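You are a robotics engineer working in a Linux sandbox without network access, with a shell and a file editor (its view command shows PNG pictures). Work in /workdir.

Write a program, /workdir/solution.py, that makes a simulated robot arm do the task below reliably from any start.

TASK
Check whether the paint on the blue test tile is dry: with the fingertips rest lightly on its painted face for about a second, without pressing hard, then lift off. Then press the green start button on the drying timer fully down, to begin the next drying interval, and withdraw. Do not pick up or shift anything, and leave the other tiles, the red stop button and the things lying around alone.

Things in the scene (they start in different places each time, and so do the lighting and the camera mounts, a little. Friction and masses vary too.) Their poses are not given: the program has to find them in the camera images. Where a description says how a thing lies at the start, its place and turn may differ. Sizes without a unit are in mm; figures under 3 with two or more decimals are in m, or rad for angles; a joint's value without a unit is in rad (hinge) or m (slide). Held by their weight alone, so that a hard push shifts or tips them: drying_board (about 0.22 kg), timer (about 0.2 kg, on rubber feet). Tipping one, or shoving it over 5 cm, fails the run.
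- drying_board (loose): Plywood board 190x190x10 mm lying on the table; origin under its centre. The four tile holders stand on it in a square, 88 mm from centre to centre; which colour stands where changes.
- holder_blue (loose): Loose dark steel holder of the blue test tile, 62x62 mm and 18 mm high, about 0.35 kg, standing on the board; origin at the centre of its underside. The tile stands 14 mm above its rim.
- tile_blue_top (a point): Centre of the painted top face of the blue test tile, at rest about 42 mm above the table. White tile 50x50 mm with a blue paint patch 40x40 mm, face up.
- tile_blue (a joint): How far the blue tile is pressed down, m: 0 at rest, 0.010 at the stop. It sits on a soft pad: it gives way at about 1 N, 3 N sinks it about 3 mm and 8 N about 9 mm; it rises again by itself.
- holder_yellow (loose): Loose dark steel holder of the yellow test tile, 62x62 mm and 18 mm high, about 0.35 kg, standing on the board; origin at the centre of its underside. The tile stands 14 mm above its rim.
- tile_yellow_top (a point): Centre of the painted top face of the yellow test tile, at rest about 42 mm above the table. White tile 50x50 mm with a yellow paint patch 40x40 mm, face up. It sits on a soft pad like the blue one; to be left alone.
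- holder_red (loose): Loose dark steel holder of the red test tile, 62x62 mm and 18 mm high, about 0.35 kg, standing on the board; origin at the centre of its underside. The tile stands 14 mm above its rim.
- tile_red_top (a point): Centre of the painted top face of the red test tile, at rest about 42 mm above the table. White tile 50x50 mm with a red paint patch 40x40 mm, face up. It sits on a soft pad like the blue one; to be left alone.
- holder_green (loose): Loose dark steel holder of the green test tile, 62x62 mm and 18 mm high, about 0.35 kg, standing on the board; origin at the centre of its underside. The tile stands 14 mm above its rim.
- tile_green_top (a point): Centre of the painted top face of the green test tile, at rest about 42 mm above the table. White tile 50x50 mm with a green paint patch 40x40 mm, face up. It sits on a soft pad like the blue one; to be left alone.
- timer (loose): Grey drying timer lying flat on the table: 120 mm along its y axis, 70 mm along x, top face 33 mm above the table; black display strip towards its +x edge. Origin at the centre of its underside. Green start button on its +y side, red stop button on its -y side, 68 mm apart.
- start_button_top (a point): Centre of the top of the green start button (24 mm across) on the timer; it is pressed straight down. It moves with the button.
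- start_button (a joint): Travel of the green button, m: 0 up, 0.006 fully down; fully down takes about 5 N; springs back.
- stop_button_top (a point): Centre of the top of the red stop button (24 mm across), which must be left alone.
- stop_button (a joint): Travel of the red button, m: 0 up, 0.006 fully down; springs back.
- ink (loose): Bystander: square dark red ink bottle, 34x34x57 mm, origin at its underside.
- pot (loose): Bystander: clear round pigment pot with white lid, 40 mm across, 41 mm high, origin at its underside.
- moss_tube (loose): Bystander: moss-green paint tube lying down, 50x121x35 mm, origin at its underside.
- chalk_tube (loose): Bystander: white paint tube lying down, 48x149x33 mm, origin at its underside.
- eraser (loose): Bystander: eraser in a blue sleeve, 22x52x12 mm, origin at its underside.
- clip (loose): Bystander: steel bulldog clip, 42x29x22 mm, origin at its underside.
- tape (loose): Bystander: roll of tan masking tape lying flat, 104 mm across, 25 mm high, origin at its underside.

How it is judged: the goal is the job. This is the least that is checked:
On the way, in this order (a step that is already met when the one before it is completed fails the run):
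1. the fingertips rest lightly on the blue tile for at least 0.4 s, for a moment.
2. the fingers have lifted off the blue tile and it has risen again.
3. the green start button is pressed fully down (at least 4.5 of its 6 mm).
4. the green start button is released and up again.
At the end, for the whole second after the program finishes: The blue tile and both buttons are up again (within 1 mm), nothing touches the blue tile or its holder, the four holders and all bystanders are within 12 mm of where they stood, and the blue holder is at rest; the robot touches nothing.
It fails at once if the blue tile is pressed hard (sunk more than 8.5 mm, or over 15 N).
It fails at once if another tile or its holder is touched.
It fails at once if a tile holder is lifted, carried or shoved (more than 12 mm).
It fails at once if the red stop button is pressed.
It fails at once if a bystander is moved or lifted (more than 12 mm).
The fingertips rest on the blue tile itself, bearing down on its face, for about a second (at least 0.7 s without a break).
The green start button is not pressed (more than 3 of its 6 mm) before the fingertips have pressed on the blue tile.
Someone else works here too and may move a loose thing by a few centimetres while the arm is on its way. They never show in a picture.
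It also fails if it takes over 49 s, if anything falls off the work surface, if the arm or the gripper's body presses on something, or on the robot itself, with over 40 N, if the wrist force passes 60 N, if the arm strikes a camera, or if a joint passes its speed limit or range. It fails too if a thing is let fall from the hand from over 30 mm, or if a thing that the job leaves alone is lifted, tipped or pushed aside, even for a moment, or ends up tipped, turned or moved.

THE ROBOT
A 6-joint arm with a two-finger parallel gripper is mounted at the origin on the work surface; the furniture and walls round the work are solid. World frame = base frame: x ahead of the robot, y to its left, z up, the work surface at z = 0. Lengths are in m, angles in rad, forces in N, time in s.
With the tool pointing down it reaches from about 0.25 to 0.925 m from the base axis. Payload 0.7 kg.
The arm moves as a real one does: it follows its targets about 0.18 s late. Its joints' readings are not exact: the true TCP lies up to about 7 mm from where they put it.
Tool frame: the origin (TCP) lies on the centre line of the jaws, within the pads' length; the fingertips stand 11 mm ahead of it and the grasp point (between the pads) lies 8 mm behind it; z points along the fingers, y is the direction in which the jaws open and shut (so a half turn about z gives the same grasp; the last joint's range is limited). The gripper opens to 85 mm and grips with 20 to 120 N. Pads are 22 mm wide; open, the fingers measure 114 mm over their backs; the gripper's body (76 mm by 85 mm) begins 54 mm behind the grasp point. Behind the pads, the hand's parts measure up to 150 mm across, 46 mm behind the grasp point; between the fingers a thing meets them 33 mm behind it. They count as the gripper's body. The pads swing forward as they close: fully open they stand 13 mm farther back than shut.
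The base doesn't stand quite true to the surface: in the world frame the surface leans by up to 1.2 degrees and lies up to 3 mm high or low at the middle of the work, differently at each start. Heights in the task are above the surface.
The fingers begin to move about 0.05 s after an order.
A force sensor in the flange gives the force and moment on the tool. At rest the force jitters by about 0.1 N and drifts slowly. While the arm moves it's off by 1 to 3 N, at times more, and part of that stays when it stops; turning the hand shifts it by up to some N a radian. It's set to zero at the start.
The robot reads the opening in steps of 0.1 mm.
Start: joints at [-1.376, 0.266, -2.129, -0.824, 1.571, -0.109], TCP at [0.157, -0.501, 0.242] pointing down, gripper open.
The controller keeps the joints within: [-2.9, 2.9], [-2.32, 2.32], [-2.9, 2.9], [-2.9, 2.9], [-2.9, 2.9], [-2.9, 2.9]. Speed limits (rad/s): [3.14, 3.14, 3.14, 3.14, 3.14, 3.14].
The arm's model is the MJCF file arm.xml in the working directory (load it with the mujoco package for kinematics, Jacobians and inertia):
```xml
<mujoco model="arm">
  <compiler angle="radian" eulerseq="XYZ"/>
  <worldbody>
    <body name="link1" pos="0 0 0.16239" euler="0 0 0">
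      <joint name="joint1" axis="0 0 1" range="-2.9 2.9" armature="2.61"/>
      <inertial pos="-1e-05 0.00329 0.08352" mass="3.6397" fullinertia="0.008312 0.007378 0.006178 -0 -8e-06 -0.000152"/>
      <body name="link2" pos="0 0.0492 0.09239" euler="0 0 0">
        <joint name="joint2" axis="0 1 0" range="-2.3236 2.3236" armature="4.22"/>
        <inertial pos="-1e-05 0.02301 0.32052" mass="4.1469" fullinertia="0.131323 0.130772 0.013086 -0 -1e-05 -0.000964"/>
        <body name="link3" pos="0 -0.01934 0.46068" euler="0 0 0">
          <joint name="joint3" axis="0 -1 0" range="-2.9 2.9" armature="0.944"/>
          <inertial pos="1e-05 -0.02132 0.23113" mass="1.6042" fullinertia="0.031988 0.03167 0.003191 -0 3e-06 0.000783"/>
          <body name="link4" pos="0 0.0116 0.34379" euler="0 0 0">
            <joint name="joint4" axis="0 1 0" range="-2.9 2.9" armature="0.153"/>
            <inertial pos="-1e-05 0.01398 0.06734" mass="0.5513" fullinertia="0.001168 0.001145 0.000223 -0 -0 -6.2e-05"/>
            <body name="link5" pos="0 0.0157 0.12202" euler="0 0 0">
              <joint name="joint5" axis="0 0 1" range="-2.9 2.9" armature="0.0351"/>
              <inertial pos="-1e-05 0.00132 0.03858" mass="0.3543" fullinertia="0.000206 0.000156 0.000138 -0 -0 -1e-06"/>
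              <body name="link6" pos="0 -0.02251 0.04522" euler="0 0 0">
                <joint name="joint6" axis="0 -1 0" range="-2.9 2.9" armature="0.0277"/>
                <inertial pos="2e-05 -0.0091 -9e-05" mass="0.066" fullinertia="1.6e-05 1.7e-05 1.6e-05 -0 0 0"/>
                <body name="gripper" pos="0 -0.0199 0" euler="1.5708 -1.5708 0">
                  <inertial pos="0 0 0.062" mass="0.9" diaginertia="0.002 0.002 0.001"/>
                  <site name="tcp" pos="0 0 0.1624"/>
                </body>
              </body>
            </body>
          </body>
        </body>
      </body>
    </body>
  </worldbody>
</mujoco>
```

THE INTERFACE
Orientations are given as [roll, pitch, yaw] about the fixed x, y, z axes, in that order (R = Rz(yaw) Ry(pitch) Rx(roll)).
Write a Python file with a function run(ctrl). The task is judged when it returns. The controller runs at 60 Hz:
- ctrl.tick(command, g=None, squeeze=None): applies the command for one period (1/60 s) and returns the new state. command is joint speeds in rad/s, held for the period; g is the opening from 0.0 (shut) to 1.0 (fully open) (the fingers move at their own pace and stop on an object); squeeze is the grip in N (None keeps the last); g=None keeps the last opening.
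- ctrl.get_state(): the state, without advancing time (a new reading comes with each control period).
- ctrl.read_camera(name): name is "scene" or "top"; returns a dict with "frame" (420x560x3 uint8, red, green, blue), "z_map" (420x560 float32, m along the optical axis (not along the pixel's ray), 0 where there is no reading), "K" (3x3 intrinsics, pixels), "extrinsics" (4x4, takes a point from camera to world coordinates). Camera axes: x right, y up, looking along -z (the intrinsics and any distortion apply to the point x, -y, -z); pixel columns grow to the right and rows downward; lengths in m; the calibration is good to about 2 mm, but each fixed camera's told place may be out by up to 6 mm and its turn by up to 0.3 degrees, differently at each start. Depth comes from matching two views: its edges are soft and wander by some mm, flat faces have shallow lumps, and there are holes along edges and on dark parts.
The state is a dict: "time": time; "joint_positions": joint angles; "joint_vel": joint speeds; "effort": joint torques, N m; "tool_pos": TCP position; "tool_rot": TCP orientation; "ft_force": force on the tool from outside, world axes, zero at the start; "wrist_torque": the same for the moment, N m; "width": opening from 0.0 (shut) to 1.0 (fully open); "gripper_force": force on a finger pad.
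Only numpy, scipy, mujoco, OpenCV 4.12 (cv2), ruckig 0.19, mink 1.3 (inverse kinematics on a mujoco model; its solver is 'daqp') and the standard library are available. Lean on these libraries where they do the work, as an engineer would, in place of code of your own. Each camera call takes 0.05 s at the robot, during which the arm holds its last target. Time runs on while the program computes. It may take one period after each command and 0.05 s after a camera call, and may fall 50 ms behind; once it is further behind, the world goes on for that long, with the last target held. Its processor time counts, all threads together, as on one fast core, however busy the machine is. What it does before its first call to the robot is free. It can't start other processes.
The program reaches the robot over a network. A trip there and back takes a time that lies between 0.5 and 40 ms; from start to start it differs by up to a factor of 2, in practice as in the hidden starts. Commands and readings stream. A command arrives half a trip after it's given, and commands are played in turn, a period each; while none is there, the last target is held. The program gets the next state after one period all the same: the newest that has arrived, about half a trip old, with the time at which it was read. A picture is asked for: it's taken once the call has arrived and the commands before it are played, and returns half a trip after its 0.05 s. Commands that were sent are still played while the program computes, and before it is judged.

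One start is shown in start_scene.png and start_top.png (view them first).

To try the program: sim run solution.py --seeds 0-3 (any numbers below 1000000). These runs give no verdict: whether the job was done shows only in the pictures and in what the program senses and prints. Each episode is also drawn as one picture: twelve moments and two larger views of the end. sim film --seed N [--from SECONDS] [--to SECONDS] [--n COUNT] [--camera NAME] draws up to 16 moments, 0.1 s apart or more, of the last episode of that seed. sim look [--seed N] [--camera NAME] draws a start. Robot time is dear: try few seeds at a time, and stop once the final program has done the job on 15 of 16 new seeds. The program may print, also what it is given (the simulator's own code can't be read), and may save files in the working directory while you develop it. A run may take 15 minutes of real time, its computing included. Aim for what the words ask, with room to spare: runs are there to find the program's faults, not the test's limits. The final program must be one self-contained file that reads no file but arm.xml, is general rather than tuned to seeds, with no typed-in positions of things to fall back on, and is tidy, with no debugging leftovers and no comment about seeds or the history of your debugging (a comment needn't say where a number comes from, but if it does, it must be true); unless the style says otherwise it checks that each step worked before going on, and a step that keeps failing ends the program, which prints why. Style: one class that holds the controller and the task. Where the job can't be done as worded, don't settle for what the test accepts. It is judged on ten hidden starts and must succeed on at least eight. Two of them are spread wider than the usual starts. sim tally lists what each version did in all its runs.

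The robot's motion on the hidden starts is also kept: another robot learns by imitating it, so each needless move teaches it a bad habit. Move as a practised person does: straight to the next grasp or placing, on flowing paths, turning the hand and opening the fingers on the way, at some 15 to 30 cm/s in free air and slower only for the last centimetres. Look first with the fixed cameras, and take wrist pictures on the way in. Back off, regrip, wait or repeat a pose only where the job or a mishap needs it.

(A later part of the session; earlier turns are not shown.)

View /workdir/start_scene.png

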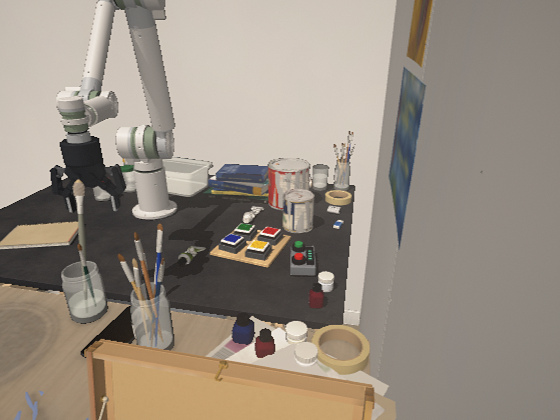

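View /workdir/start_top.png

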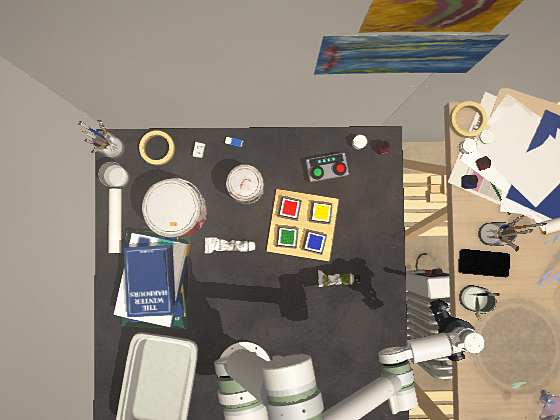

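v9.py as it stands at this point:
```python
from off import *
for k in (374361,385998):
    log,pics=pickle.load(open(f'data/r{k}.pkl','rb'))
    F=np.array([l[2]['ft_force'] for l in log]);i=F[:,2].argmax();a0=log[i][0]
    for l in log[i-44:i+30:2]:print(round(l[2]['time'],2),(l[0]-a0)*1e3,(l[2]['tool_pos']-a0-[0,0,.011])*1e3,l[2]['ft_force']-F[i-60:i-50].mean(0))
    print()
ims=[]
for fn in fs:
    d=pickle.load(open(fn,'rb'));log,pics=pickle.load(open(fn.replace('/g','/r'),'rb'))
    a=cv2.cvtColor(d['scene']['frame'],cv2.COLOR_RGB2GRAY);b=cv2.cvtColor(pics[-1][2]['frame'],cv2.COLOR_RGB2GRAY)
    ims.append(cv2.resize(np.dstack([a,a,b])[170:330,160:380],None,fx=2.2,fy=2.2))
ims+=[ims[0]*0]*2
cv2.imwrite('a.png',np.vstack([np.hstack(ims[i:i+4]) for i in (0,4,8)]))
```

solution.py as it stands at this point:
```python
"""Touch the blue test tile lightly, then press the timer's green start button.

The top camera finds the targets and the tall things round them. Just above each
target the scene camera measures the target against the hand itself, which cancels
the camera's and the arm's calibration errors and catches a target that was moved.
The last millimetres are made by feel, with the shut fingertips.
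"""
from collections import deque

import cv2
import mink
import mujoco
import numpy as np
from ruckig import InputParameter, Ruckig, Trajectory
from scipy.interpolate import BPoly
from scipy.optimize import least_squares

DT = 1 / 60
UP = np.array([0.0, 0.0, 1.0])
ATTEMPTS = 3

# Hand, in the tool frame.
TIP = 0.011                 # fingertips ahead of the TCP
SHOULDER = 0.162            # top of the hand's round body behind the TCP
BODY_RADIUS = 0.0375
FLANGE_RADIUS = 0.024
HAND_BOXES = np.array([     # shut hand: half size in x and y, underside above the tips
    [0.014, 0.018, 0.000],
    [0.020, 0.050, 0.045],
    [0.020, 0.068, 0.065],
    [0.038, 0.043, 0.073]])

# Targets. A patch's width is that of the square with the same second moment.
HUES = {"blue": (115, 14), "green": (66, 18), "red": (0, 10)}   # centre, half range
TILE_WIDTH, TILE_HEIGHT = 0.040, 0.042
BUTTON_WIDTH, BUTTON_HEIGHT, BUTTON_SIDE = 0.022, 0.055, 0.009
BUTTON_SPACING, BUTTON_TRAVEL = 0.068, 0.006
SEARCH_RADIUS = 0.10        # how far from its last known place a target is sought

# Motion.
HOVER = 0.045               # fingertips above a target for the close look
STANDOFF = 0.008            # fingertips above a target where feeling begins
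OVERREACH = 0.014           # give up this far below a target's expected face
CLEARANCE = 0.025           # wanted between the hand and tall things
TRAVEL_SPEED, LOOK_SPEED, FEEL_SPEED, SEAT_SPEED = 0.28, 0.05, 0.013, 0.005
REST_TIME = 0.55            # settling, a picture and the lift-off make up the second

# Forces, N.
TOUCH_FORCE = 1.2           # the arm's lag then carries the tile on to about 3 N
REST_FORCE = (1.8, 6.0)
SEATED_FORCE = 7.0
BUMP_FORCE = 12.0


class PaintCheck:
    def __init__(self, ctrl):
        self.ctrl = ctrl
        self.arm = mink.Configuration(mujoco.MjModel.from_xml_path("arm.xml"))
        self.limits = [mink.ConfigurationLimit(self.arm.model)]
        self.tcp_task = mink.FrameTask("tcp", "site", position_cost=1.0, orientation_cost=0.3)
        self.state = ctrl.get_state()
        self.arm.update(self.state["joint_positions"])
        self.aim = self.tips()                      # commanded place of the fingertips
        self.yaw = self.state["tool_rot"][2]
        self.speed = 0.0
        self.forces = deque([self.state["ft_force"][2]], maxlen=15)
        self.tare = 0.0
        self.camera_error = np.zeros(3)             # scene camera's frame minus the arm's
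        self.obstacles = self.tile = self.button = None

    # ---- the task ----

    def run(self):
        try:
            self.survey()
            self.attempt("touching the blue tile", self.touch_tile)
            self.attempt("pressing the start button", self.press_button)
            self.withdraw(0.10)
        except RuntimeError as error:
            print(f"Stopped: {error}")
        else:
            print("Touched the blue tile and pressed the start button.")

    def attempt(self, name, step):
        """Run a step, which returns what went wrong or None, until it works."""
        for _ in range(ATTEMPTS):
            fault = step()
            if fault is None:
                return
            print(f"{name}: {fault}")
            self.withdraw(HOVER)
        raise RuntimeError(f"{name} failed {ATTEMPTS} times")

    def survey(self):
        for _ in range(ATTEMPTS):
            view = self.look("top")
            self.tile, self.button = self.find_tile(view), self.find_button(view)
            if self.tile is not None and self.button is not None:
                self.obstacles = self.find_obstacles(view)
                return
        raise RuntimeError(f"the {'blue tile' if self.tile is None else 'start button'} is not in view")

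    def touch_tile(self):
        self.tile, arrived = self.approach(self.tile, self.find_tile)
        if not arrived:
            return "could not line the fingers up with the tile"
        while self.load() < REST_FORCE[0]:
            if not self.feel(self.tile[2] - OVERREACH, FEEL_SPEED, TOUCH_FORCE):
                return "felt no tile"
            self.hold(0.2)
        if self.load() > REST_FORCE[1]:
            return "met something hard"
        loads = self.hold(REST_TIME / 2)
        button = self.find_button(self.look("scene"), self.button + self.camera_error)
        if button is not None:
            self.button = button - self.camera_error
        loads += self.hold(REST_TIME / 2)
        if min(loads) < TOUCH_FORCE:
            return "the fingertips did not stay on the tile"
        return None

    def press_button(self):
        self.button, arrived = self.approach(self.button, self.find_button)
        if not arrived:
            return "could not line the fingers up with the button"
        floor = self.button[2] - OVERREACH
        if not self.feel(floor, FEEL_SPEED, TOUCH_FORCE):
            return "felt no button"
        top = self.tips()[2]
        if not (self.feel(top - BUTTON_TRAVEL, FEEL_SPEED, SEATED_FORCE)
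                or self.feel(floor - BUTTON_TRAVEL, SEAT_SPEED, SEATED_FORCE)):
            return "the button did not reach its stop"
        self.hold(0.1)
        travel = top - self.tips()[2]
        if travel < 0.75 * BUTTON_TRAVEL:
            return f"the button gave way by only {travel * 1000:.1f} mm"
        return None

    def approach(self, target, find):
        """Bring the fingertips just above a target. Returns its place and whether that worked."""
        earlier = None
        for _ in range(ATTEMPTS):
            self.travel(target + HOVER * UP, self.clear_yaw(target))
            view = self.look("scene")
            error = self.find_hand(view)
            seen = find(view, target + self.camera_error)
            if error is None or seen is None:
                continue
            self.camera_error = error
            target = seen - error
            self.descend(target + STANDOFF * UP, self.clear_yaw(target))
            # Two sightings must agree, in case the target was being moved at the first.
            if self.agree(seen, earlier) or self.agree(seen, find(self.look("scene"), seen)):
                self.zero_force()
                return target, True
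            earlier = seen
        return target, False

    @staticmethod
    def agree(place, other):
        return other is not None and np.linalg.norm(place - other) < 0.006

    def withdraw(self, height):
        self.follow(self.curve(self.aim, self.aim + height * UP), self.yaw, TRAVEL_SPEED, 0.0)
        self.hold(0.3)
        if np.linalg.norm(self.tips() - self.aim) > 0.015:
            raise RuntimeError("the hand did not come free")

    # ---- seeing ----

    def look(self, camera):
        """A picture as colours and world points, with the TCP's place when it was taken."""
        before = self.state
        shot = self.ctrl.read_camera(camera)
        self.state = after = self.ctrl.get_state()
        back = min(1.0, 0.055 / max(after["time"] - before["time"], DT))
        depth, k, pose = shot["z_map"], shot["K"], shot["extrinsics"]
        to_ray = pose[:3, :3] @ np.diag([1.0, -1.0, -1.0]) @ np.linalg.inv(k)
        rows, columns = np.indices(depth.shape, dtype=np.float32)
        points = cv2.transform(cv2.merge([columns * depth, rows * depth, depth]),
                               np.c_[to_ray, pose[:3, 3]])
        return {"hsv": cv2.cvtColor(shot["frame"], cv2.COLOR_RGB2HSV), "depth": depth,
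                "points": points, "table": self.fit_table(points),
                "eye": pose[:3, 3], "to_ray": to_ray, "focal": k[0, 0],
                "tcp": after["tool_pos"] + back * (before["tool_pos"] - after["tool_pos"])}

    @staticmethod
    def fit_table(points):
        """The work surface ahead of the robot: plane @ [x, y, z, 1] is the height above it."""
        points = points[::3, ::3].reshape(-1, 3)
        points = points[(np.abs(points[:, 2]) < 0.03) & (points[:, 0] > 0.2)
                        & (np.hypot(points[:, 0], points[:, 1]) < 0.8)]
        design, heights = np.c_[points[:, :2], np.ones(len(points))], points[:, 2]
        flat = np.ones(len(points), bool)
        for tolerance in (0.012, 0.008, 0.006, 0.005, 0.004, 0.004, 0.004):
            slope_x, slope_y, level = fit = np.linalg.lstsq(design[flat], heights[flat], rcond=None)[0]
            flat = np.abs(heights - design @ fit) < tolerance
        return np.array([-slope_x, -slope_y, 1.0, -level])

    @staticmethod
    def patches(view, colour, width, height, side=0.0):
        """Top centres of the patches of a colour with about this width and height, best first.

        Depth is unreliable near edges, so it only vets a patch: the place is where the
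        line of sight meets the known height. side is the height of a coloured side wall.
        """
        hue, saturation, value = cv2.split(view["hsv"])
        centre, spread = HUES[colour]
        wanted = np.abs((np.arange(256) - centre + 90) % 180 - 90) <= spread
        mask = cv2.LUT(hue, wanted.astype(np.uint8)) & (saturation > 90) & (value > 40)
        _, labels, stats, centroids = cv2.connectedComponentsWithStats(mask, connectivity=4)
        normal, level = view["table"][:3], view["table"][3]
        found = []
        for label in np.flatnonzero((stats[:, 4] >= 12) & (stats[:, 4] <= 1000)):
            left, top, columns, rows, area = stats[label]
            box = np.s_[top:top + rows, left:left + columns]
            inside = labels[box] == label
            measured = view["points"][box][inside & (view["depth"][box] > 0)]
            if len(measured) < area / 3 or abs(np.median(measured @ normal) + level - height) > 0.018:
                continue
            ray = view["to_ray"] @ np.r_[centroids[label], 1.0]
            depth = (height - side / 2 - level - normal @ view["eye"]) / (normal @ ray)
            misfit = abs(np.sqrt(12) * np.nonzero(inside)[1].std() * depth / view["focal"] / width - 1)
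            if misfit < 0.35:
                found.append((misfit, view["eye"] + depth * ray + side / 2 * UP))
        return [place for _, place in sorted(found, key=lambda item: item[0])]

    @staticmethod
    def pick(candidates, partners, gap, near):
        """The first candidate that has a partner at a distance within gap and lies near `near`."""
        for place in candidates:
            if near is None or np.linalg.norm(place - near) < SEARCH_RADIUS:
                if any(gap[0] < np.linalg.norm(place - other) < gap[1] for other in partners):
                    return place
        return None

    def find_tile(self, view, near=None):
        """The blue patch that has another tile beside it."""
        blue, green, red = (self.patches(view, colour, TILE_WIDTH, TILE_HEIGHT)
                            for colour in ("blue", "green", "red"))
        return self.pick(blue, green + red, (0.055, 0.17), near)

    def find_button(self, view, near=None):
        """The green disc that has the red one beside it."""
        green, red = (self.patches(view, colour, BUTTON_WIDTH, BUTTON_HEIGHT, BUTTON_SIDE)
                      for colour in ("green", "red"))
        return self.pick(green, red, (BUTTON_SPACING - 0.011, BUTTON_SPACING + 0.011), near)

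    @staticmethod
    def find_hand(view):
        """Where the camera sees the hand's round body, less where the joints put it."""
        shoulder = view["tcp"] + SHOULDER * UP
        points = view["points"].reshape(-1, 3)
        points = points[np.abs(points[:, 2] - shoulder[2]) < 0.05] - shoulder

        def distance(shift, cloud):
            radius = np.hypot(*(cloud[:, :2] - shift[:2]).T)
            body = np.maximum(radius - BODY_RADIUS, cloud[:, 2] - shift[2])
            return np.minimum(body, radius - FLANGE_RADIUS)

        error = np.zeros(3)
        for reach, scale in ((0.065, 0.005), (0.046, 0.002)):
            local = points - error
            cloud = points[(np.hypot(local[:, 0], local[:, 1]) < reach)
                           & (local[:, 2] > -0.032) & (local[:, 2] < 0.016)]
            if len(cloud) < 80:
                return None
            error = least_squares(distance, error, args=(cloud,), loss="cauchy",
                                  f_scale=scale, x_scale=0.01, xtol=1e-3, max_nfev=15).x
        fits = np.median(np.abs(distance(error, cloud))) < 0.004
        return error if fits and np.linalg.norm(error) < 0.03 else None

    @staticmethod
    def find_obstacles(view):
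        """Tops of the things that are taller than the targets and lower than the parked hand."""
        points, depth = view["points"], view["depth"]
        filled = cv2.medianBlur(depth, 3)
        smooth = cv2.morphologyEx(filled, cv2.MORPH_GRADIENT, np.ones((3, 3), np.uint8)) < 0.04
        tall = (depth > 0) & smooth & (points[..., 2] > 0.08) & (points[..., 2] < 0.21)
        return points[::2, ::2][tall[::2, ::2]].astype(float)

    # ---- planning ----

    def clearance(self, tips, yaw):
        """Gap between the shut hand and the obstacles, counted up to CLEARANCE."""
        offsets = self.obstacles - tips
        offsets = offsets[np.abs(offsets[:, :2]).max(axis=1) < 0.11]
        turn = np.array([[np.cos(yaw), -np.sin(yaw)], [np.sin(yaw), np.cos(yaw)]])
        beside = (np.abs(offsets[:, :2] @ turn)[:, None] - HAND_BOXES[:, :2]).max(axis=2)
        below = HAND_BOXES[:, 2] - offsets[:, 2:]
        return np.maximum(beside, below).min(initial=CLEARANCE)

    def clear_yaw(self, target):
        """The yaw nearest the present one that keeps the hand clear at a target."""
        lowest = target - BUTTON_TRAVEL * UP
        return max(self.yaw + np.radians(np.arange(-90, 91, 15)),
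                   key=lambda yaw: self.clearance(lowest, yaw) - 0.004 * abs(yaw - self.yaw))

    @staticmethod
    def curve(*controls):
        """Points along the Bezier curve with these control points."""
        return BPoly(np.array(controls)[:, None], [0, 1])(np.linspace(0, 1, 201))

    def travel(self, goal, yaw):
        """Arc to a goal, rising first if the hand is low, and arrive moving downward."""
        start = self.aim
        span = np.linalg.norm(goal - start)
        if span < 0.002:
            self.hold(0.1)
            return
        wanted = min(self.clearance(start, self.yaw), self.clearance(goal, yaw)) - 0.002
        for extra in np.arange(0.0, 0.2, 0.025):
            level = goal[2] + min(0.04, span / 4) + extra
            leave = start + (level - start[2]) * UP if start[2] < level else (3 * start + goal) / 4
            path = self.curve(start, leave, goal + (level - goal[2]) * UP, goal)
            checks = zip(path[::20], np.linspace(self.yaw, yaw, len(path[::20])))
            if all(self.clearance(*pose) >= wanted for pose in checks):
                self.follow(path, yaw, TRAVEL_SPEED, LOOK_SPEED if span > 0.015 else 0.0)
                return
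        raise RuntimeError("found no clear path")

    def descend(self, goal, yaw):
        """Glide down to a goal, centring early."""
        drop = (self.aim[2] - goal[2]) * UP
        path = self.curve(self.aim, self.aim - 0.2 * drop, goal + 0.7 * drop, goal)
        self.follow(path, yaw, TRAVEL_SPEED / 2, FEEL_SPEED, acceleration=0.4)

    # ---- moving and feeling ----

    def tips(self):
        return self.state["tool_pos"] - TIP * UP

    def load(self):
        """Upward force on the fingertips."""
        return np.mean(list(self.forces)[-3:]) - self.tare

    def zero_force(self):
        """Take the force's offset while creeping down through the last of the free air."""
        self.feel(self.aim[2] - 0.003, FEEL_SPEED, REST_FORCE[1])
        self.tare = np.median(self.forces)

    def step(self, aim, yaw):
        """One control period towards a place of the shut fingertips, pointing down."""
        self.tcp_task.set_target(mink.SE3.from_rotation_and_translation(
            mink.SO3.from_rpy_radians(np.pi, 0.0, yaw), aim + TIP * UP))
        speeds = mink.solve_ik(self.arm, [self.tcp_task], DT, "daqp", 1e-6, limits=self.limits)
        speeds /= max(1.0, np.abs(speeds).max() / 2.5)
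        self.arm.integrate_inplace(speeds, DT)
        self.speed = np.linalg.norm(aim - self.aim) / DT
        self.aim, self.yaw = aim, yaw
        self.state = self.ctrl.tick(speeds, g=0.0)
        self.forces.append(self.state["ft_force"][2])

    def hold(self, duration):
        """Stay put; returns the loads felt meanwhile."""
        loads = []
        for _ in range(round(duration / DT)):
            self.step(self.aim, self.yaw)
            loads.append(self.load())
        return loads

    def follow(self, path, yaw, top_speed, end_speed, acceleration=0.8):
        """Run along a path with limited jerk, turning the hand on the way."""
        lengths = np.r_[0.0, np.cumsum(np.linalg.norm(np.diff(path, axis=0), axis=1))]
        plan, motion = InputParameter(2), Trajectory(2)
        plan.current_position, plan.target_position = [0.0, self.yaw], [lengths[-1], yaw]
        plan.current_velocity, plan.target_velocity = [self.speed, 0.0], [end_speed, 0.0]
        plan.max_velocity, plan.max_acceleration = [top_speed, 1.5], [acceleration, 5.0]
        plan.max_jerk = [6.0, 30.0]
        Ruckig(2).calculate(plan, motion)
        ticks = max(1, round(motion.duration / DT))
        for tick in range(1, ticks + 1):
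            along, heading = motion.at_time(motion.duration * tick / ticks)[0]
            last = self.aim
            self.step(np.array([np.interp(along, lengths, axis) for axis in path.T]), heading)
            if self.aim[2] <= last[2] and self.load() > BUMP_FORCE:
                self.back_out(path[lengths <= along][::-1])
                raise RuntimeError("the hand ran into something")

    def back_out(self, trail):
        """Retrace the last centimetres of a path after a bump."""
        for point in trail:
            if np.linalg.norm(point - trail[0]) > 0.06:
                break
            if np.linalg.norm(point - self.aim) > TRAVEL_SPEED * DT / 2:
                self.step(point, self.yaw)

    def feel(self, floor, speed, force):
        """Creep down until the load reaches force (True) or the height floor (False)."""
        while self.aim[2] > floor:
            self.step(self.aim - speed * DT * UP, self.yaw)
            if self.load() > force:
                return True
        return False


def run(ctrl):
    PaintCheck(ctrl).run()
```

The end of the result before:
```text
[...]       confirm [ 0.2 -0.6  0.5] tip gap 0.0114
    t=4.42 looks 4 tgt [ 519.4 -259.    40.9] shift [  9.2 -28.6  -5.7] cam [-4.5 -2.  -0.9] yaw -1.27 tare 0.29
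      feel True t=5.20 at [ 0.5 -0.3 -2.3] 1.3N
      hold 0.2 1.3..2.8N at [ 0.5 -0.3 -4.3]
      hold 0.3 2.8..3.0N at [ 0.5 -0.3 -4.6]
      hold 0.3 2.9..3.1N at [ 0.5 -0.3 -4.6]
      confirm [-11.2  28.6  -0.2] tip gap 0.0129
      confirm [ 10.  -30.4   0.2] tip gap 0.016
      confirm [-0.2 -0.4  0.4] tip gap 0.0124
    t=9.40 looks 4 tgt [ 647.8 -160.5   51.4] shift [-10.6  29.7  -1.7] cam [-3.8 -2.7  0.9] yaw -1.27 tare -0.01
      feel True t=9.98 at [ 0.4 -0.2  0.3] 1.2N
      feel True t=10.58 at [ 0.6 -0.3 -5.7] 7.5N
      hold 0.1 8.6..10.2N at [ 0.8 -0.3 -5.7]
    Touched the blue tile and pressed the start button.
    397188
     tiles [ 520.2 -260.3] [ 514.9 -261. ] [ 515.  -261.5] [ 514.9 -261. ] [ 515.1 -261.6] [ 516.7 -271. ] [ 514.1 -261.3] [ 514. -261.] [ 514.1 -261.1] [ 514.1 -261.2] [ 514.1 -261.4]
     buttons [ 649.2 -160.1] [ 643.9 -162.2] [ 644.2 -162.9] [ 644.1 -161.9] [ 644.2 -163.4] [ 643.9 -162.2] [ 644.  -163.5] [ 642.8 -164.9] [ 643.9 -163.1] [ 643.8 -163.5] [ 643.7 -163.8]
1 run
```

```bash
cd /workdir; python - <<'E'
s=open('solution.py').read()
def r(a,b):
    global s
    assert a in s,a
    s=s.replace(a,b)
a=s.index('    def back_out(');b=s.index('    def feel(')
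s=s[:a]+s[b:]
r("self.back_out(path[lengths <= along][::-1])","self.withdraw(2 * HOVER)")
r("if self.aim[2] <= last[2] and","if self.aim[2] < last[2] and")
r('''did not stay on the tile"
''','''did not stay on the tile"
        print(f"Rested on the blue tile with {min(loads):.1f} to {max(loads):.1f} N.")
''')
r('''only {travel * 1000:.1f} mm"
''','''only {travel * 1000:.1f} mm"
        print(f"Pressed the start button {travel * 1000:.1f} mm down, to its stop.")
''')
r('print("Touched the blue tile and pressed the start button.")','print("Done.")')
r('''            target = seen - error
            self.descend''','''            shift = np.linalg.norm((seen - error - target)[:2])
            if shift > 0.02:
                print(f"The target lies {shift * 1000:.0f} mm from where it was last seen.")
            target = seen - error
            self.descend''')
r('''            if button is not None:''' if False else "BUTTON_SPACING, BUTTON_TRAVEL = 0.068, 0.006","BUTTON_SPACING, BUTTON_TRAVEL = 0.068, 0.006")
r("def find_tile(self, view, near=None):","def find_tile(self, view, near=None):")
open('solution.py','w').write(s)
E
cat solution.py; sim run solution.py --seeds 100-101
```

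```text
"""Touch the blue test tile lightly, then press the timer's green start button.

The top camera finds the targets and the tall things round them. Just above each
target the scene camera measures the target against the hand itself, which cancels
the camera's and the arm's calibration errors and catches a target that was moved.
The last millimetres are made by feel, with the shut fingertips.
"""
from collections import deque

import cv2
import mink
import mujoco
import numpy as np
from ruckig import InputParameter, Ruckig, Trajectory
from scipy.interpolate import BPoly
from scipy.optimize import least_squares

DT = 1 / 60
UP = np.array([0.0, 0.0, 1.0])
ATTEMPTS = 3

# Hand, in the tool frame.
TIP = 0.011                 # fingertips ahead of the TCP
SHOULDER = 0.162            # top of the hand's round body behind the TCP
BODY_RADIUS = 0.0375
FLANGE_RADIUS = 0.024
HAND_BOXES = np.array([     # shut hand: half size in x and y, underside above the tips
    [0.014, 0.018, 0.000],
    [0.020, 0.050, 0.045],
    [0.020, 0.068, 0.065],
    [0.038, 0.043, 0.073]])

# Targets. A patch's width is that of the square with the same second moment.
HUES = {"blue": (115, 14), "green": (66, 18), "red": (0, 10)}   # centre, half range
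TILE_WIDTH, TILE_HEIGHT = 0.040, 0.042
BUTTON_WIDTH, BUTTON_HEIGHT, BUTTON_SIDE = 0.022, 0.055, 0.009
BUTTON_SPACING, BUTTON_TRAVEL = 0.068, 0.006
SEARCH_RADIUS = 0.10        # how far from its last known place a target is sought

# Motion.
HOVER = 0.045               # fingertips above a target for the close look
STANDOFF = 0.008            # fingertips above a target where feeling begins
OVERREACH = 0.014           # give up this far below a target's expected face
CLEARANCE = 0.025           # wanted between the hand and tall things
TRAVEL_SPEED, LOOK_SPEED, FEEL_SPEED, SEAT_SPEED = 0.28, 0.05, 0.013, 0.005
REST_TIME = 0.55            # settling, a picture and the lift-off make up the second

# Forces, N.
TOUCH_FORCE = 1.2           # the arm's lag then carries the tile on to about 3 N
REST_FORCE = (1.8, 6.0)
SEATED_FORCE = 7.0
BUMP_FORCE = 12.0


class PaintCheck:
    def __init__(self, ctrl):
        self.ctrl = ctrl
        self.arm = mink.Configuration(mujoco.MjModel.from_xml_path("arm.xml"))
        self.limits = [mink.ConfigurationLimit(self.arm.model)]
        self.tcp_task = mink.FrameTask("tcp", "site", position_cost=1.0, orientation_cost=0.3)
        self.state = ctrl.get_state()
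        self.arm.update(self.state["joint_positions"])
        self.aim = self.tips()                      # commanded place of the fingertips
        self.yaw = self.state["tool_rot"][2]
        self.speed = 0.0
        self.forces = deque([self.state["ft_force"][2]], maxlen=15)
        self.tare = 0.0
        self.camera_error = np.zeros(3)             # scene camera's frame minus the arm's
        self.obstacles = self.tile = self.button = None

    # ---- the task ----

    def run(self):
        try:
            self.survey()
            self.attempt("touching the blue tile", self.touch_tile)
            self.attempt("pressing the start button", self.press_button)
            self.withdraw(0.10)
        except RuntimeError as error:
            print(f"Stopped: {error}")
        else:
            print("Done.")

    def attempt(self, name, step):
        """Run a step, which returns what went wrong or None, until it works."""
        for _ in range(ATTEMPTS):
            fault = step()
            if fault is None:
                return
            print(f"{name}: {fault}")
            self.withdraw(HOVER)
        raise RuntimeError(f"{name} failed {ATTEMPTS} times")

    def survey(self):
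        for _ in range(ATTEMPTS):
            view = self.look("top")
            self.tile, self.button = self.find_tile(view), self.find_button(view)
            if self.tile is not None and self.button is not None:
                self.obstacles = self.find_obstacles(view)
                return
        raise RuntimeError(f"the {'blue tile' if self.tile is None else 'start button'} is not in view")

    def touch_tile(self):
        self.tile, arrived = self.approach(self.tile, self.find_tile)
        if not arrived:
            return "could not line the fingers up with the tile"
        while self.load() < REST_FORCE[0]:
            if not self.feel(self.tile[2] - OVERREACH, FEEL_SPEED, TOUCH_FORCE):
                return "felt no tile"
            self.hold(0.2)
        if self.load() > REST_FORCE[1]:
            return "met something hard"
        loads = self.hold(REST_TIME / 2)
        button = self.find_button(self.look("scene"), self.button + self.camera_error)
        if button is not None:
            self.button = button - self.camera_error
        loads += self.hold(REST_TIME / 2)
        if min(loads) < TOUCH_FORCE:
            return "the fingertips did not stay on the tile"
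        print(f"Rested on the blue tile with {min(loads):.1f} to {max(loads):.1f} N.")
        return None

    def press_button(self):
        self.button, arrived = self.approach(self.button, self.find_button)
        if not arrived:
            return "could not line the fingers up with the button"
        floor = self.button[2] - OVERREACH
        if not self.feel(floor, FEEL_SPEED, TOUCH_FORCE):
            return "felt no button"
        top = self.tips()[2]
        if not (self.feel(top - BUTTON_TRAVEL, FEEL_SPEED, SEATED_FORCE)
                or self.feel(floor - BUTTON_TRAVEL, SEAT_SPEED, SEATED_FORCE)):
            return "the button did not reach its stop"
        self.hold(0.1)
        travel = top - self.tips()[2]
        if travel < 0.75 * BUTTON_TRAVEL:
            return f"the button gave way by only {travel * 1000:.1f} mm"
        print(f"Pressed the start button {travel * 1000:.1f} mm down, to its stop.")
        return None

    def approach(self, target, find):
        """Bring the fingertips just above a target. Returns its place and whether that worked."""
        earlier = None
        for _ in range(ATTEMPTS):
            self.travel(target + HOVER * UP, self.clear_yaw(target))
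            view = self.look("scene")
            error = self.find_hand(view)
            seen = find(view, target + self.camera_error)
            if error is None or seen is None:
                continue
            self.camera_error = error
            shift = np.linalg.norm((seen - error - target)[:2])
            if shift > 0.02:
                print(f"The target lies {shift * 1000:.0f} mm from where it was last seen.")
            target = seen - error
            self.descend(target + STANDOFF * UP, self.clear_yaw(target))
            # Two sightings must agree, in case the target was being moved at the first.
            if self.agree(seen, earlier) or self.agree(seen, find(self.look("scene"), seen)):
                self.zero_force()
                return target, True
            earlier = seen
        return target, False

    @staticmethod
    def agree(place, other):
        return other is not None and np.linalg.norm(place - other) < 0.006

    def withdraw(self, height):
        self.follow(self.curve(self.aim, self.aim + height * UP), self.yaw, TRAVEL_SPEED, 0.0)
        self.hold(0.3)
        if np.linalg.norm(self.tips() - self.aim) > 0.015:
            raise RuntimeError("the hand did not come free")

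    # ---- seeing ----

    def look(self, camera):
        """A picture as colours and world points, with the TCP's place when it was taken."""
        before = self.state
        shot = self.ctrl.read_camera(camera)
        self.state = after = self.ctrl.get_state()
        back = min(1.0, 0.055 / max(after["time"] - before["time"], DT))
        depth, k, pose = shot["z_map"], shot["K"], shot["extrinsics"]
        to_ray = pose[:3, :3] @ np.diag([1.0, -1.0, -1.0]) @ np.linalg.inv(k)
        rows, columns = np.indices(depth.shape, dtype=np.float32)
        points = cv2.transform(cv2.merge([columns * depth, rows * depth, depth]),
                               np.c_[to_ray, pose[:3, 3]])
        return {"hsv": cv2.cvtColor(shot["frame"], cv2.COLOR_RGB2HSV), "depth": depth,
                "points": points, "table": self.fit_table(points),
                "eye": pose[:3, 3], "to_ray": to_ray, "focal": k[0, 0],
                "tcp": after["tool_pos"] + back * (before["tool_pos"] - after["tool_pos"])}

    @staticmethod
    def fit_table(points):
        """The work surface ahead of the robot: plane @ [x, y, z, 1] is the height above it."""
        points = points[::3, ::3].reshape(-1, 3)
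        points = points[(np.abs(points[:, 2]) < 0.03) & (points[:, 0] > 0.2)
                        & (np.hypot(points[:, 0], points[:, 1]) < 0.8)]
        design, heights = np.c_[points[:, :2], np.ones(len(points))], points[:, 2]
        flat = np.ones(len(points), bool)
        for tolerance in (0.012, 0.008, 0.006, 0.005, 0.004, 0.004, 0.004):
            slope_x, slope_y, level = fit = np.linalg.lstsq(design[flat], heights[flat], rcond=None)[0]
            flat = np.abs(heights - design @ fit) < tolerance
        return np.array([-slope_x, -slope_y, 1.0, -level])

    @staticmethod
    def patches(view, colour, width, height, side=0.0):
        """Top centres of the patches of a colour with about this width and height, best first.

        Depth is unreliable near edges, so it only vets a patch: the place is where the
        line of sight meets the known height. side is the height of a coloured side wall.
        """
        hue, saturation, value = cv2.split(view["hsv"])
        centre, spread = HUES[colour]
        wanted = np.abs((np.arange(256) - centre + 90) % 180 - 90) <= spread
        mask = cv2.LUT(hue, wanted.astype(np.uint8)) & (saturation > 90) & (value > 40)
        _, labels, stats, centroids = cv2.connectedComponentsWithStats(mask, connectivity=4)
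        normal, level = view["table"][:3], view["table"][3]
        found = []
        for label in np.flatnonzero((stats[:, 4] >= 12) & (stats[:, 4] <= 1000)):
            left, top, columns, rows, area = stats[label]
            box = np.s_[top:top + rows, left:left + columns]
            inside = labels[box] == label
            measured = view["points"][box][inside & (view["depth"][box] > 0)]
            if len(measured) < area / 3 or abs(np.median(measured @ normal) + level - height) > 0.018:
                continue
            ray = view["to_ray"] @ np.r_[centroids[label], 1.0]
            depth = (height - side / 2 - level - normal @ view["eye"]) / (normal @ ray)
            misfit = abs(np.sqrt(12) * np.nonzero(inside)[1].std() * depth / view["focal"] / width - 1)
            if misfit < 0.35:
                found.append((misfit, view["eye"] + depth * ray + side / 2 * UP))
        return [place for _, place in sorted(found, key=lambda item: item[0])]

    @staticmethod
    def pick(candidates, partners, gap, near):
        """The first candidate that has a partner at a distance within gap and lies near `near`."""
        for place in candidates:
            if near is None or np.linalg.norm(place - near) < SEARCH_RADIUS:
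                if any(gap[0] < np.linalg.norm(place - other) < gap[1] for other in partners):
                    return place
        return None

    def find_tile(self, view, near=None):
        """The blue patch that has another tile beside it."""
        blue, green, red = (self.patches(view, colour, TILE_WIDTH, TILE_HEIGHT)
                            for colour in ("blue", "green", "red"))
        return self.pick(blue, green + red, (0.055, 0.17), near)

    def find_button(self, view, near=None):
        """The green disc that has the red one beside it."""
        green, red = (self.patches(view, colour, BUTTON_WIDTH, BUTTON_HEIGHT, BUTTON_SIDE)
                      for colour in ("green", "red"))
        return self.pick(green, red, (BUTTON_SPACING - 0.011, BUTTON_SPACING + 0.011), near)

    @staticmethod
    def find_hand(view):
        """Where the camera sees the hand's round body, less where the joints put it."""
        shoulder = view["tcp"] + SHOULDER * UP
        points = view["points"].reshape(-1, 3)
        points = points[np.abs(points[:, 2] - shoulder[2]) < 0.05] - shoulder

        def distance(shift, cloud):
            radius = np.hypot(*(cloud[:, :2] - shift[:2]).T)
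            body = np.maximum(radius - BODY_RADIUS, cloud[:, 2] - shift[2])
            return np.minimum(body, radius - FLANGE_RADIUS)

        error = np.zeros(3)
        for reach, scale in ((0.065, 0.005), (0.046, 0.002)):
            local = points - error
            cloud = points[(np.hypot(local[:, 0], local[:, 1]) < reach)
                           & (local[:, 2] > -0.032) & (local[:, 2] < 0.016)]
            if len(cloud) < 80:
                return None
            error = least_squares(distance, error, args=(cloud,), loss="cauchy",
                                  f_scale=scale, x_scale=0.01, xtol=1e-3, max_nfev=15).x
        fits = np.median(np.abs(distance(error, cloud))) < 0.004
        return error if fits and np.linalg.norm(error) < 0.03 else None

    @staticmethod
    def find_obstacles(view):
        """Tops of the things that are taller than the targets and lower than the parked hand."""
        points, depth = view["points"], view["depth"]
        filled = cv2.medianBlur(depth, 3)
        smooth = cv2.morphologyEx(filled, cv2.MORPH_GRADIENT, np.ones((3, 3), np.uint8)) < 0.04
        tall = (depth > 0) & smooth & (points[..., 2] > 0.08) & (points[..., 2] < 0.21)
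        return points[::2, ::2][tall[::2, ::2]].astype(float)

    # ---- planning ----

    def clearance(self, tips, yaw):
        """Gap between the shut hand and the obstacles, counted up to CLEARANCE."""
        offsets = self.obstacles - tips
        offsets = offsets[np.abs(offsets[:, :2]).max(axis=1) < 0.11]
        turn = np.array([[np.cos(yaw), -np.sin(yaw)], [np.sin(yaw), np.cos(yaw)]])
        beside = (np.abs(offsets[:, :2] @ turn)[:, None] - HAND_BOXES[:, :2]).max(axis=2)
        below = HAND_BOXES[:, 2] - offsets[:, 2:]
        return np.maximum(beside, below).min(initial=CLEARANCE)

    def clear_yaw(self, target):
        """The yaw nearest the present one that keeps the hand clear at a target."""
        lowest = target - BUTTON_TRAVEL * UP
        return max(self.yaw + np.radians(np.arange(-90, 91, 15)),
                   key=lambda yaw: self.clearance(lowest, yaw) - 0.004 * abs(yaw - self.yaw))

    @staticmethod
    def curve(*controls):
        """Points along the Bezier curve with these control points."""
        return BPoly(np.array(controls)[:, None], [0, 1])(np.linspace(0, 1, 201))

    def travel(self, goal, yaw):
        """Arc to a goal, rising first if the hand is low, and arrive moving downward."""
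        start = self.aim
        span = np.linalg.norm(goal - start)
        if span < 0.002:
            self.hold(0.1)
            return
        wanted = min(self.clearance(start, self.yaw), self.clearance(goal, yaw)) - 0.002
        for extra in np.arange(0.0, 0.2, 0.025):
            level = goal[2] + min(0.04, span / 4) + extra
            leave = start + (level - start[2]) * UP if start[2] < level else (3 * start + goal) / 4
            path = self.curve(start, leave, goal + (level - goal[2]) * UP, goal)
            checks = zip(path[::20], np.linspace(self.yaw, yaw, len(path[::20])))
            if all(self.clearance(*pose) >= wanted for pose in checks):
                self.follow(path, yaw, TRAVEL_SPEED, LOOK_SPEED if span > 0.015 else 0.0)
                return
        raise RuntimeError("found no clear path")

    def descend(self, goal, yaw):
        """Glide down to a goal, centring early."""
        drop = (self.aim[2] - goal[2]) * UP
        path = self.curve(self.aim, self.aim - 0.2 * drop, goal + 0.7 * drop, goal)
        self.follow(path, yaw, TRAVEL_SPEED / 2, FEEL_SPEED, acceleration=0.4)

    # ---- moving and feeling ----

    def tips(self):
        return self.state["tool_pos"] - TIP * UP

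    def load(self):
        """Upward force on the fingertips."""
        return np.mean(list(self.forces)[-3:]) - self.tare

    def zero_force(self):
        """Take the force's offset while creeping down through the last of the free air."""
        self.feel(self.aim[2] - 0.003, FEEL_SPEED, REST_FORCE[1])
        self.tare = np.median(self.forces)

    def step(self, aim, yaw):
        """One control period towards a place of the shut fingertips, pointing down."""
        self.tcp_task.set_target(mink.SE3.from_rotation_and_translation(
            mink.SO3.from_rpy_radians(np.pi, 0.0, yaw), aim + TIP * UP))
        speeds = mink.solve_ik(self.arm, [self.tcp_task], DT, "daqp", 1e-6, limits=self.limits)
        speeds /= max(1.0, np.abs(speeds).max() / 2.5)
        self.arm.integrate_inplace(speeds, DT)
        self.speed = np.linalg.norm(aim - self.aim) / DT
        self.aim, self.yaw = aim, yaw
        self.state = self.ctrl.tick(speeds, g=0.0)
        self.forces.append(self.state["ft_force"][2])

    def hold(self, duration):
        """Stay put; returns the loads felt meanwhile."""
        loads = []
        for _ in range(round(duration / DT)):
            self.step(self.aim, self.yaw)
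            loads.append(self.load())
        return loads

    def follow(self, path, yaw, top_speed, end_speed, acceleration=0.8):
        """Run along a path with limited jerk, turning the hand on the way."""
        lengths = np.r_[0.0, np.cumsum(np.linalg.norm(np.diff(path, axis=0), axis=1))]
        plan, motion = InputParameter(2), Trajectory(2)
        plan.current_position, plan.target_position = [0.0, self.yaw], [lengths[-1], yaw]
        plan.current_velocity, plan.target_velocity = [self.speed, 0.0], [end_speed, 0.0]
        plan.max_velocity, plan.max_acceleration = [top_speed, 1.5], [acceleration, 5.0]
        plan.max_jerk = [6.0, 30.0]
        Ruckig(2).calculate(plan, motion)
        ticks = max(1, round(motion.duration / DT))
        for tick in range(1, ticks + 1):
            along, heading = motion.at_time(motion.duration * tick / ticks)[0]
            last = self.aim
            self.step(np.array([np.interp(along, lengths, axis) for axis in path.T]), heading)
            if self.aim[2] < last[2] and self.load() > BUMP_FORCE:
                self.withdraw(2 * HOVER)
                raise RuntimeError("the hand ran into something")

    def feel(self, floor, speed, force):
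        """Creep down until the load reaches force (True) or the height floor (False)."""
        while self.aim[2] > floor:
            self.step(self.aim - speed * DT * UP, self.yaw)
            if self.load() > force:
                return True
        return False


def run(ctrl):
    PaintCheck(ctrl).run()
seed 100: ran (10.49 s)
  peaks (forces smoothed over 0.04 s; joint_speed as a share of its limit): {'wrist_N': 13.62, 'joint_speed': 0.22}
  printed:
    Rested on the blue tile with 2.9 to 3.3 N.
    Pressed the start button 5.8 mm down, to its stop.
    Done.
seed 101: ran (10.47 s)
  peaks (forces smoothed over 0.04 s; joint_speed as a share of its limit): {'wrist_N': 15.55, 'joint_speed': 0.19}
  printed:
    Rested on the blue tile with 2.8 to 3.3 N.
    Pressed the start button 5.9 mm down, to its stop.
    Done.
seed 100 drawn, picture: /workdir/pics/film_36_100.png
seed 101 drawn, picture: /workdir/pics/film_36_101.png
2 run
```

```bash
cd /workdir; sim run solution.py --seeds 102-108 | grep -v "drawn\|printed" | sed 's/peaks (.*limit)//'
```

```text
seed 102: ran (10.29 s)
  : {'wrist_N': 13.19, 'joint_speed': 0.32}
    Rested on the blue tile with 3.1 to 3.5 N.
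    Pressed the start button 5.9 mm down, to its stop.
    Done.
seed 103: ran (10.07 s)
  : {'wrist_N': 12.88, 'joint_speed': 0.21}
    Rested on the blue tile with 3.3 to 3.6 N.
    Pressed the start button 5.7 mm down, to its stop.
    Done.
seed 104: ran (10.36 s)
  : {'wrist_N': 12.88, 'joint_speed': 0.28}
    Rested on the blue tile with 2.8 to 3.3 N.
    Pressed the start button 5.8 mm down, to its stop.
    Done.
seed 105: ran (10.43 s)
  : {'wrist_N': 13.24, 'joint_speed': 0.21}
    Rested on the blue tile with 2.5 to 2.8 N.
    Pressed the start button 5.8 mm down, to its stop.
    Done.
seed 106: ran (10.43 s)
  : {'wrist_N': 14.62, 'joint_speed': 0.17}
    Rested on the blue tile with 2.7 to 3.1 N.
    Pressed the start button 6.1 mm down, to its stop.
    Done.
seed 107: ran (10.61 s)
  : {'wrist_N': 13.42, 'joint_speed': 0.18}
    Rested on the blue tile with 2.8 to 3.4 N.
    Pressed the start button 5.8 mm down, to its stop.
    Done.
seed 108: ran (10.84 s)
  : {'wrist_N': 12.51, 'joint_speed': 0.16}
    Rested on the blue tile with 2.6 to 3.1 N.
    Pressed the start button 5.9 mm down, to its stop.
    Done.
7 run
```

```bash
cd /workdir; sim run solution.py --seeds 109-115 | grep -v "drawn\|printed" | sed 's/peaks (.*limit)//'; sim tally
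python - <<'E'
import cv2,glob,numpy as np
ims=[]
for s in range(100,116):
    im=cv2.imread(sorted(glob.glob(f'pics/film_*_{s}.png'))[-1]);ims.append(cv2.resize(im[825:1025,860:1060+20],None,fx=2,fy=2,interpolation=cv2.INTER_CUBIC))
cv2.imwrite('a.png',np.vstack([np.hstack(ims[i:i+4]) for i in range(0,16,4)]))
for k in (341526,335735,397188):
    import pickle
    log,_=pickle.load(open(f'data/r{k}.pkl','rb'))
    t=np.array([l[2]['time'] for l in log]);F=np.array([l[2]['ft_force'][2]-l[3] for l in log])
    i=np.flatnonzero(np.convolve(F>2,np.ones(30),'same')>=30)[0];a=b=i
    while F[a]>1:a-=1
    while F[b]>1:b+=1
    print('contact s',t[b]-t[a])
E
```

View /workdir/a.png

```text
seed 109: ran (10.4 s)
  : {'wrist_N': 14.58, 'joint_speed': 0.26}
    Rested on the blue tile with 2.8 to 3.1 N.
    Pressed the start button 5.9 mm down, to its stop.
    Done.
seed 110: ran (11.24 s)
  : {'wrist_N': 14.93, 'joint_speed': 0.18}
    Rested on the blue tile with 2.6 to 3.3 N.
    Pressed the start button 5.9 mm down, to its stop.
    Done.
seed 111: ran (10.89 s)
  : {'wrist_N': 13.42, 'joint_speed': 0.17}
    Rested on the blue tile with 3.0 to 3.5 N.
    Pressed the start button 5.9 mm down, to its stop.
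    Done.
seed 112: ran (10.52 s)
  : {'wrist_N': 12.35, 'joint_speed': 0.16}
    Rested on the blue tile with 2.8 to 3.3 N.
    Pressed the start button 6.0 mm down, to its stop.
    Done.
seed 113: ran (10.34 s)
  : {'wrist_N': 13.15, 'joint_speed': 0.18}
    Rested on the blue tile with 2.5 to 3.2 N.
    Pressed the start button 5.9 mm down, to its stop.
    Done.
seed 114: ran (10.7 s, 0.05 s of it while the program computed)
  : {'wrist_N': 12.42, 'joint_speed': 0.16}
    Rested on the blue tile with 3.7 to 4.0 N.
    Pressed the start button 5.9 mm down, to its stop.
    Done.
seed 115: ran (10.17 s)
  : {'wrist_N': 15.46, 'joint_speed': 0.19}
    Rested on the blue tile with 3.1 to 3.6 N.
    Pressed the start button 5.7 mm down, to its stop.
    Done.
7 run
version 1, grab.py: 2 runs, on seeds 0-1; peak wrist force 0 N, highest fall 0 mm, largest shift of a thing to be left alone 0 mm
version 2, grab.py: 8 runs, on seeds 2-9; peak wrist force 0 N, highest fall 0 mm, largest shift of a thing to be left alone 1 mm
version 3, ex.py: 2 runs, on seeds 0-1; peak wrist force 25 N, highest fall 0 mm, largest shift of a thing to be left alone 2 mm
version 4, dev.py: 4 runs, on seeds 0-3; peak wrist force 16 N, highest fall 0 mm, largest shift of a thing to be left alone 2 mm
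version 5, dev.py: 8 runs, on seeds 4-11; peak wrist force 1 N, highest fall 0 mm, largest shift of a thing to be left alone 1 mm
version 6, dev.py: 7 runs, on seeds 4-10; peak wrist force 16 N, highest fall 0 mm, largest shift of a thing to be left alone 1 mm
version 7, dev.py: 1 runs, on seeds 11; peak wrist force 11 N, highest fall 0 mm, largest shift of a thing to be left alone 1 mm
version 8, dev.py: 1 runs, on seeds 12; peak wrist force 13 N, highest fall 0 mm, largest shift of a thing to be left alone 1 mm
version 9, dev.py: 1 runs, on seeds 13; peak wrist force 12 N, highest fall 0 mm, largest shift of a thing to be left alone 1 mm
version 10, solution.py as it stands: 16 runs, on seeds 100-115; peak wrist force 16 N, highest fall 0 mm, largest shift of a thing to be left alone 3 mm
contact s 1.1832999999999996
contact s 1.1500000000000004
contact s 1.1666999999999996
```

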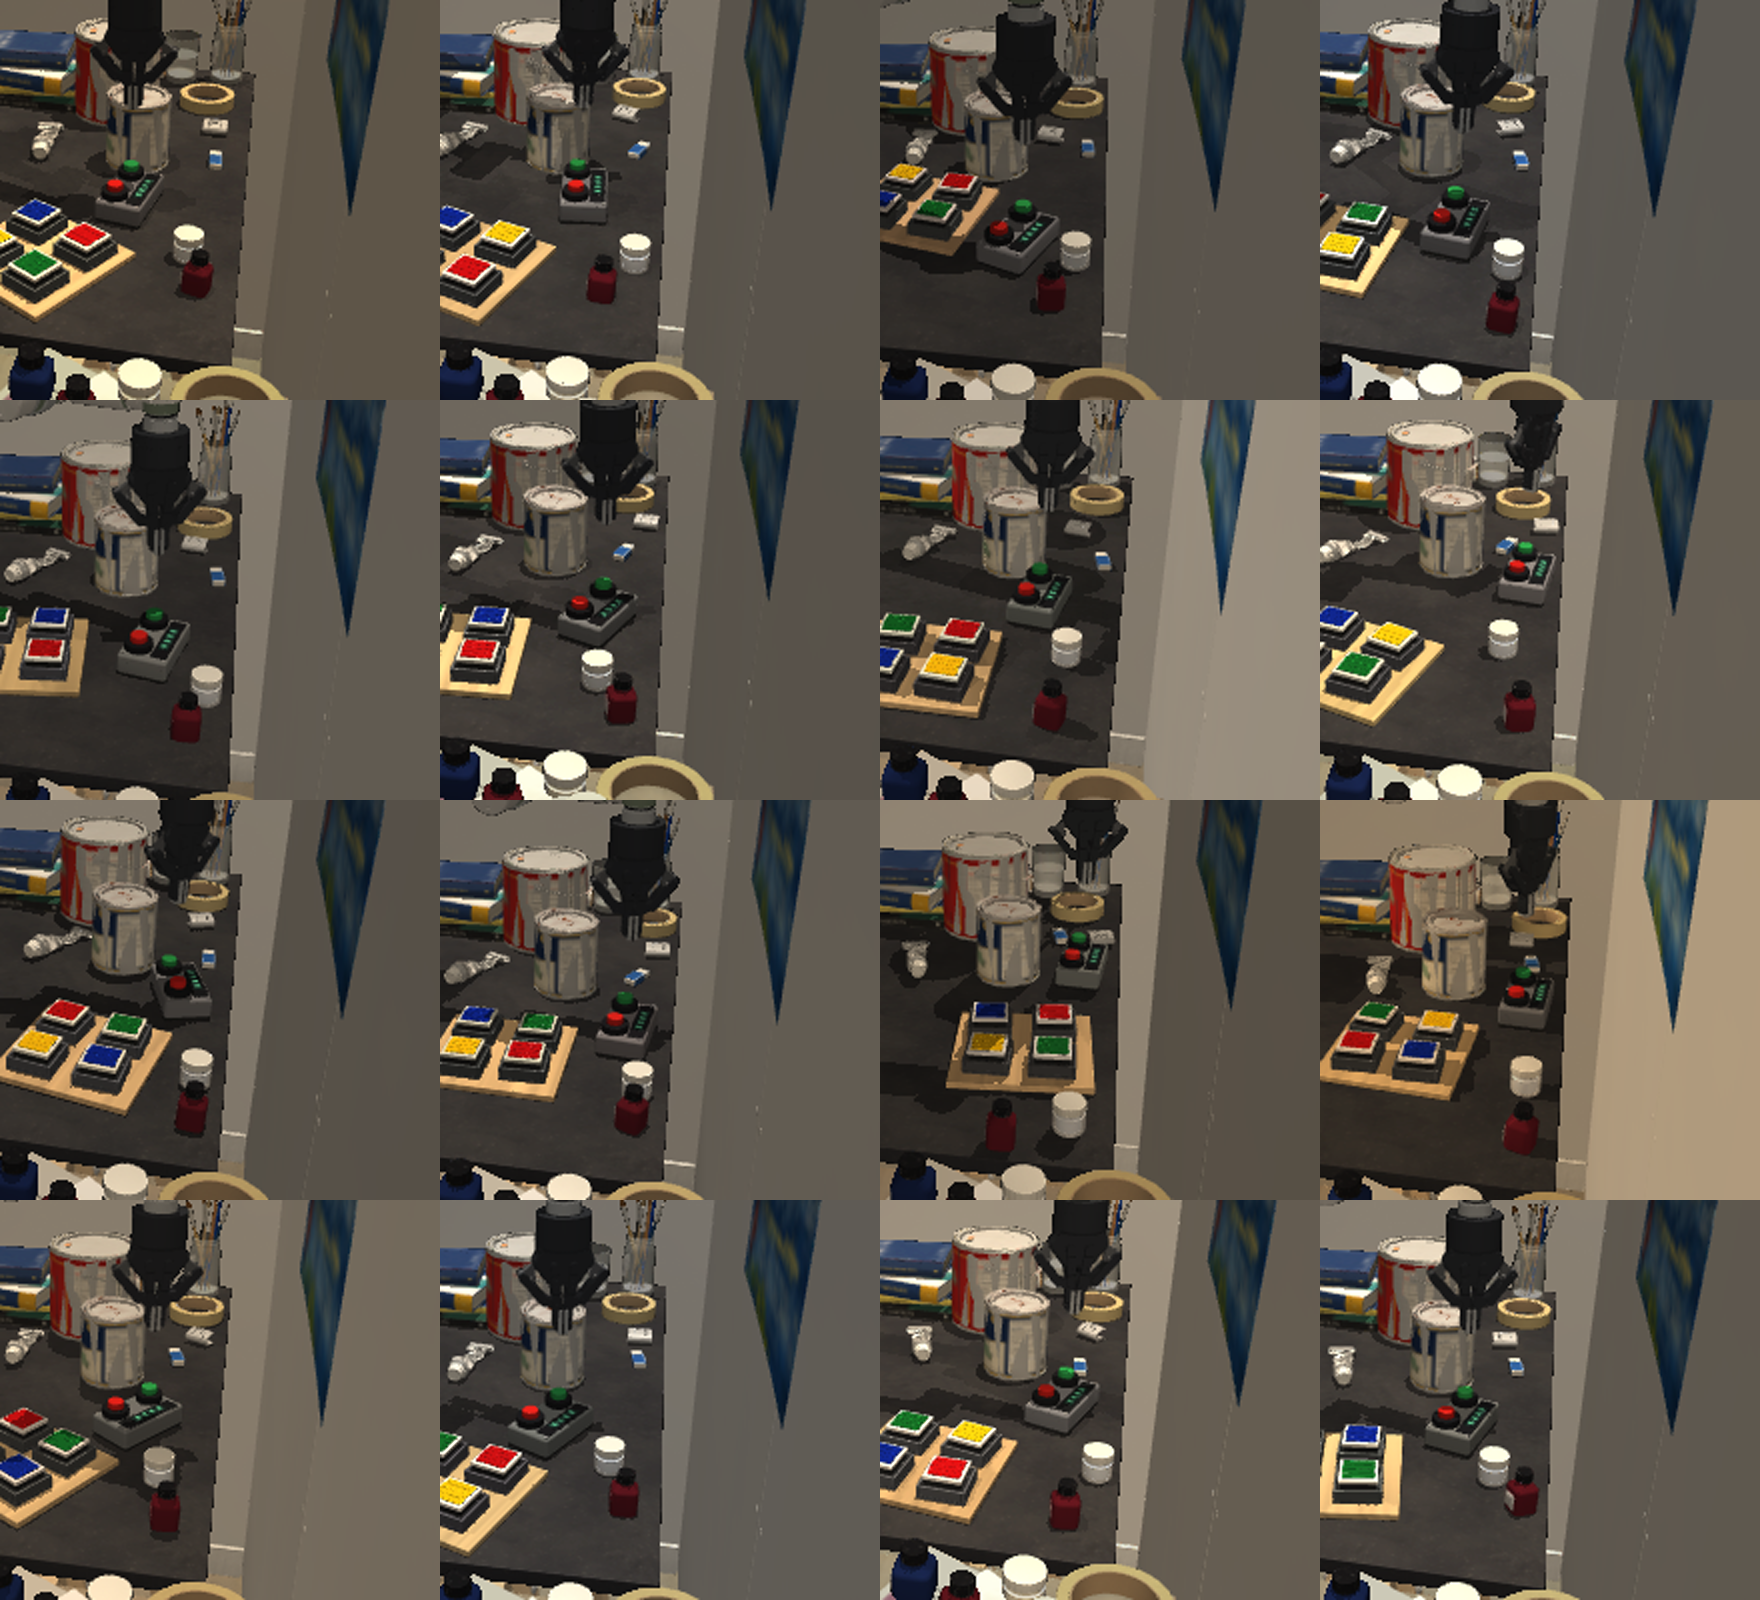

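```bash
cd /workdir; rm -rf data __pycache__ v*.py off.py ex.py grab.py dev.py tail.py inj.py o.txt a.png b.png; ls
```

```text
arm.xml
pics
solution.py
start_scene.png
start_top.png
```

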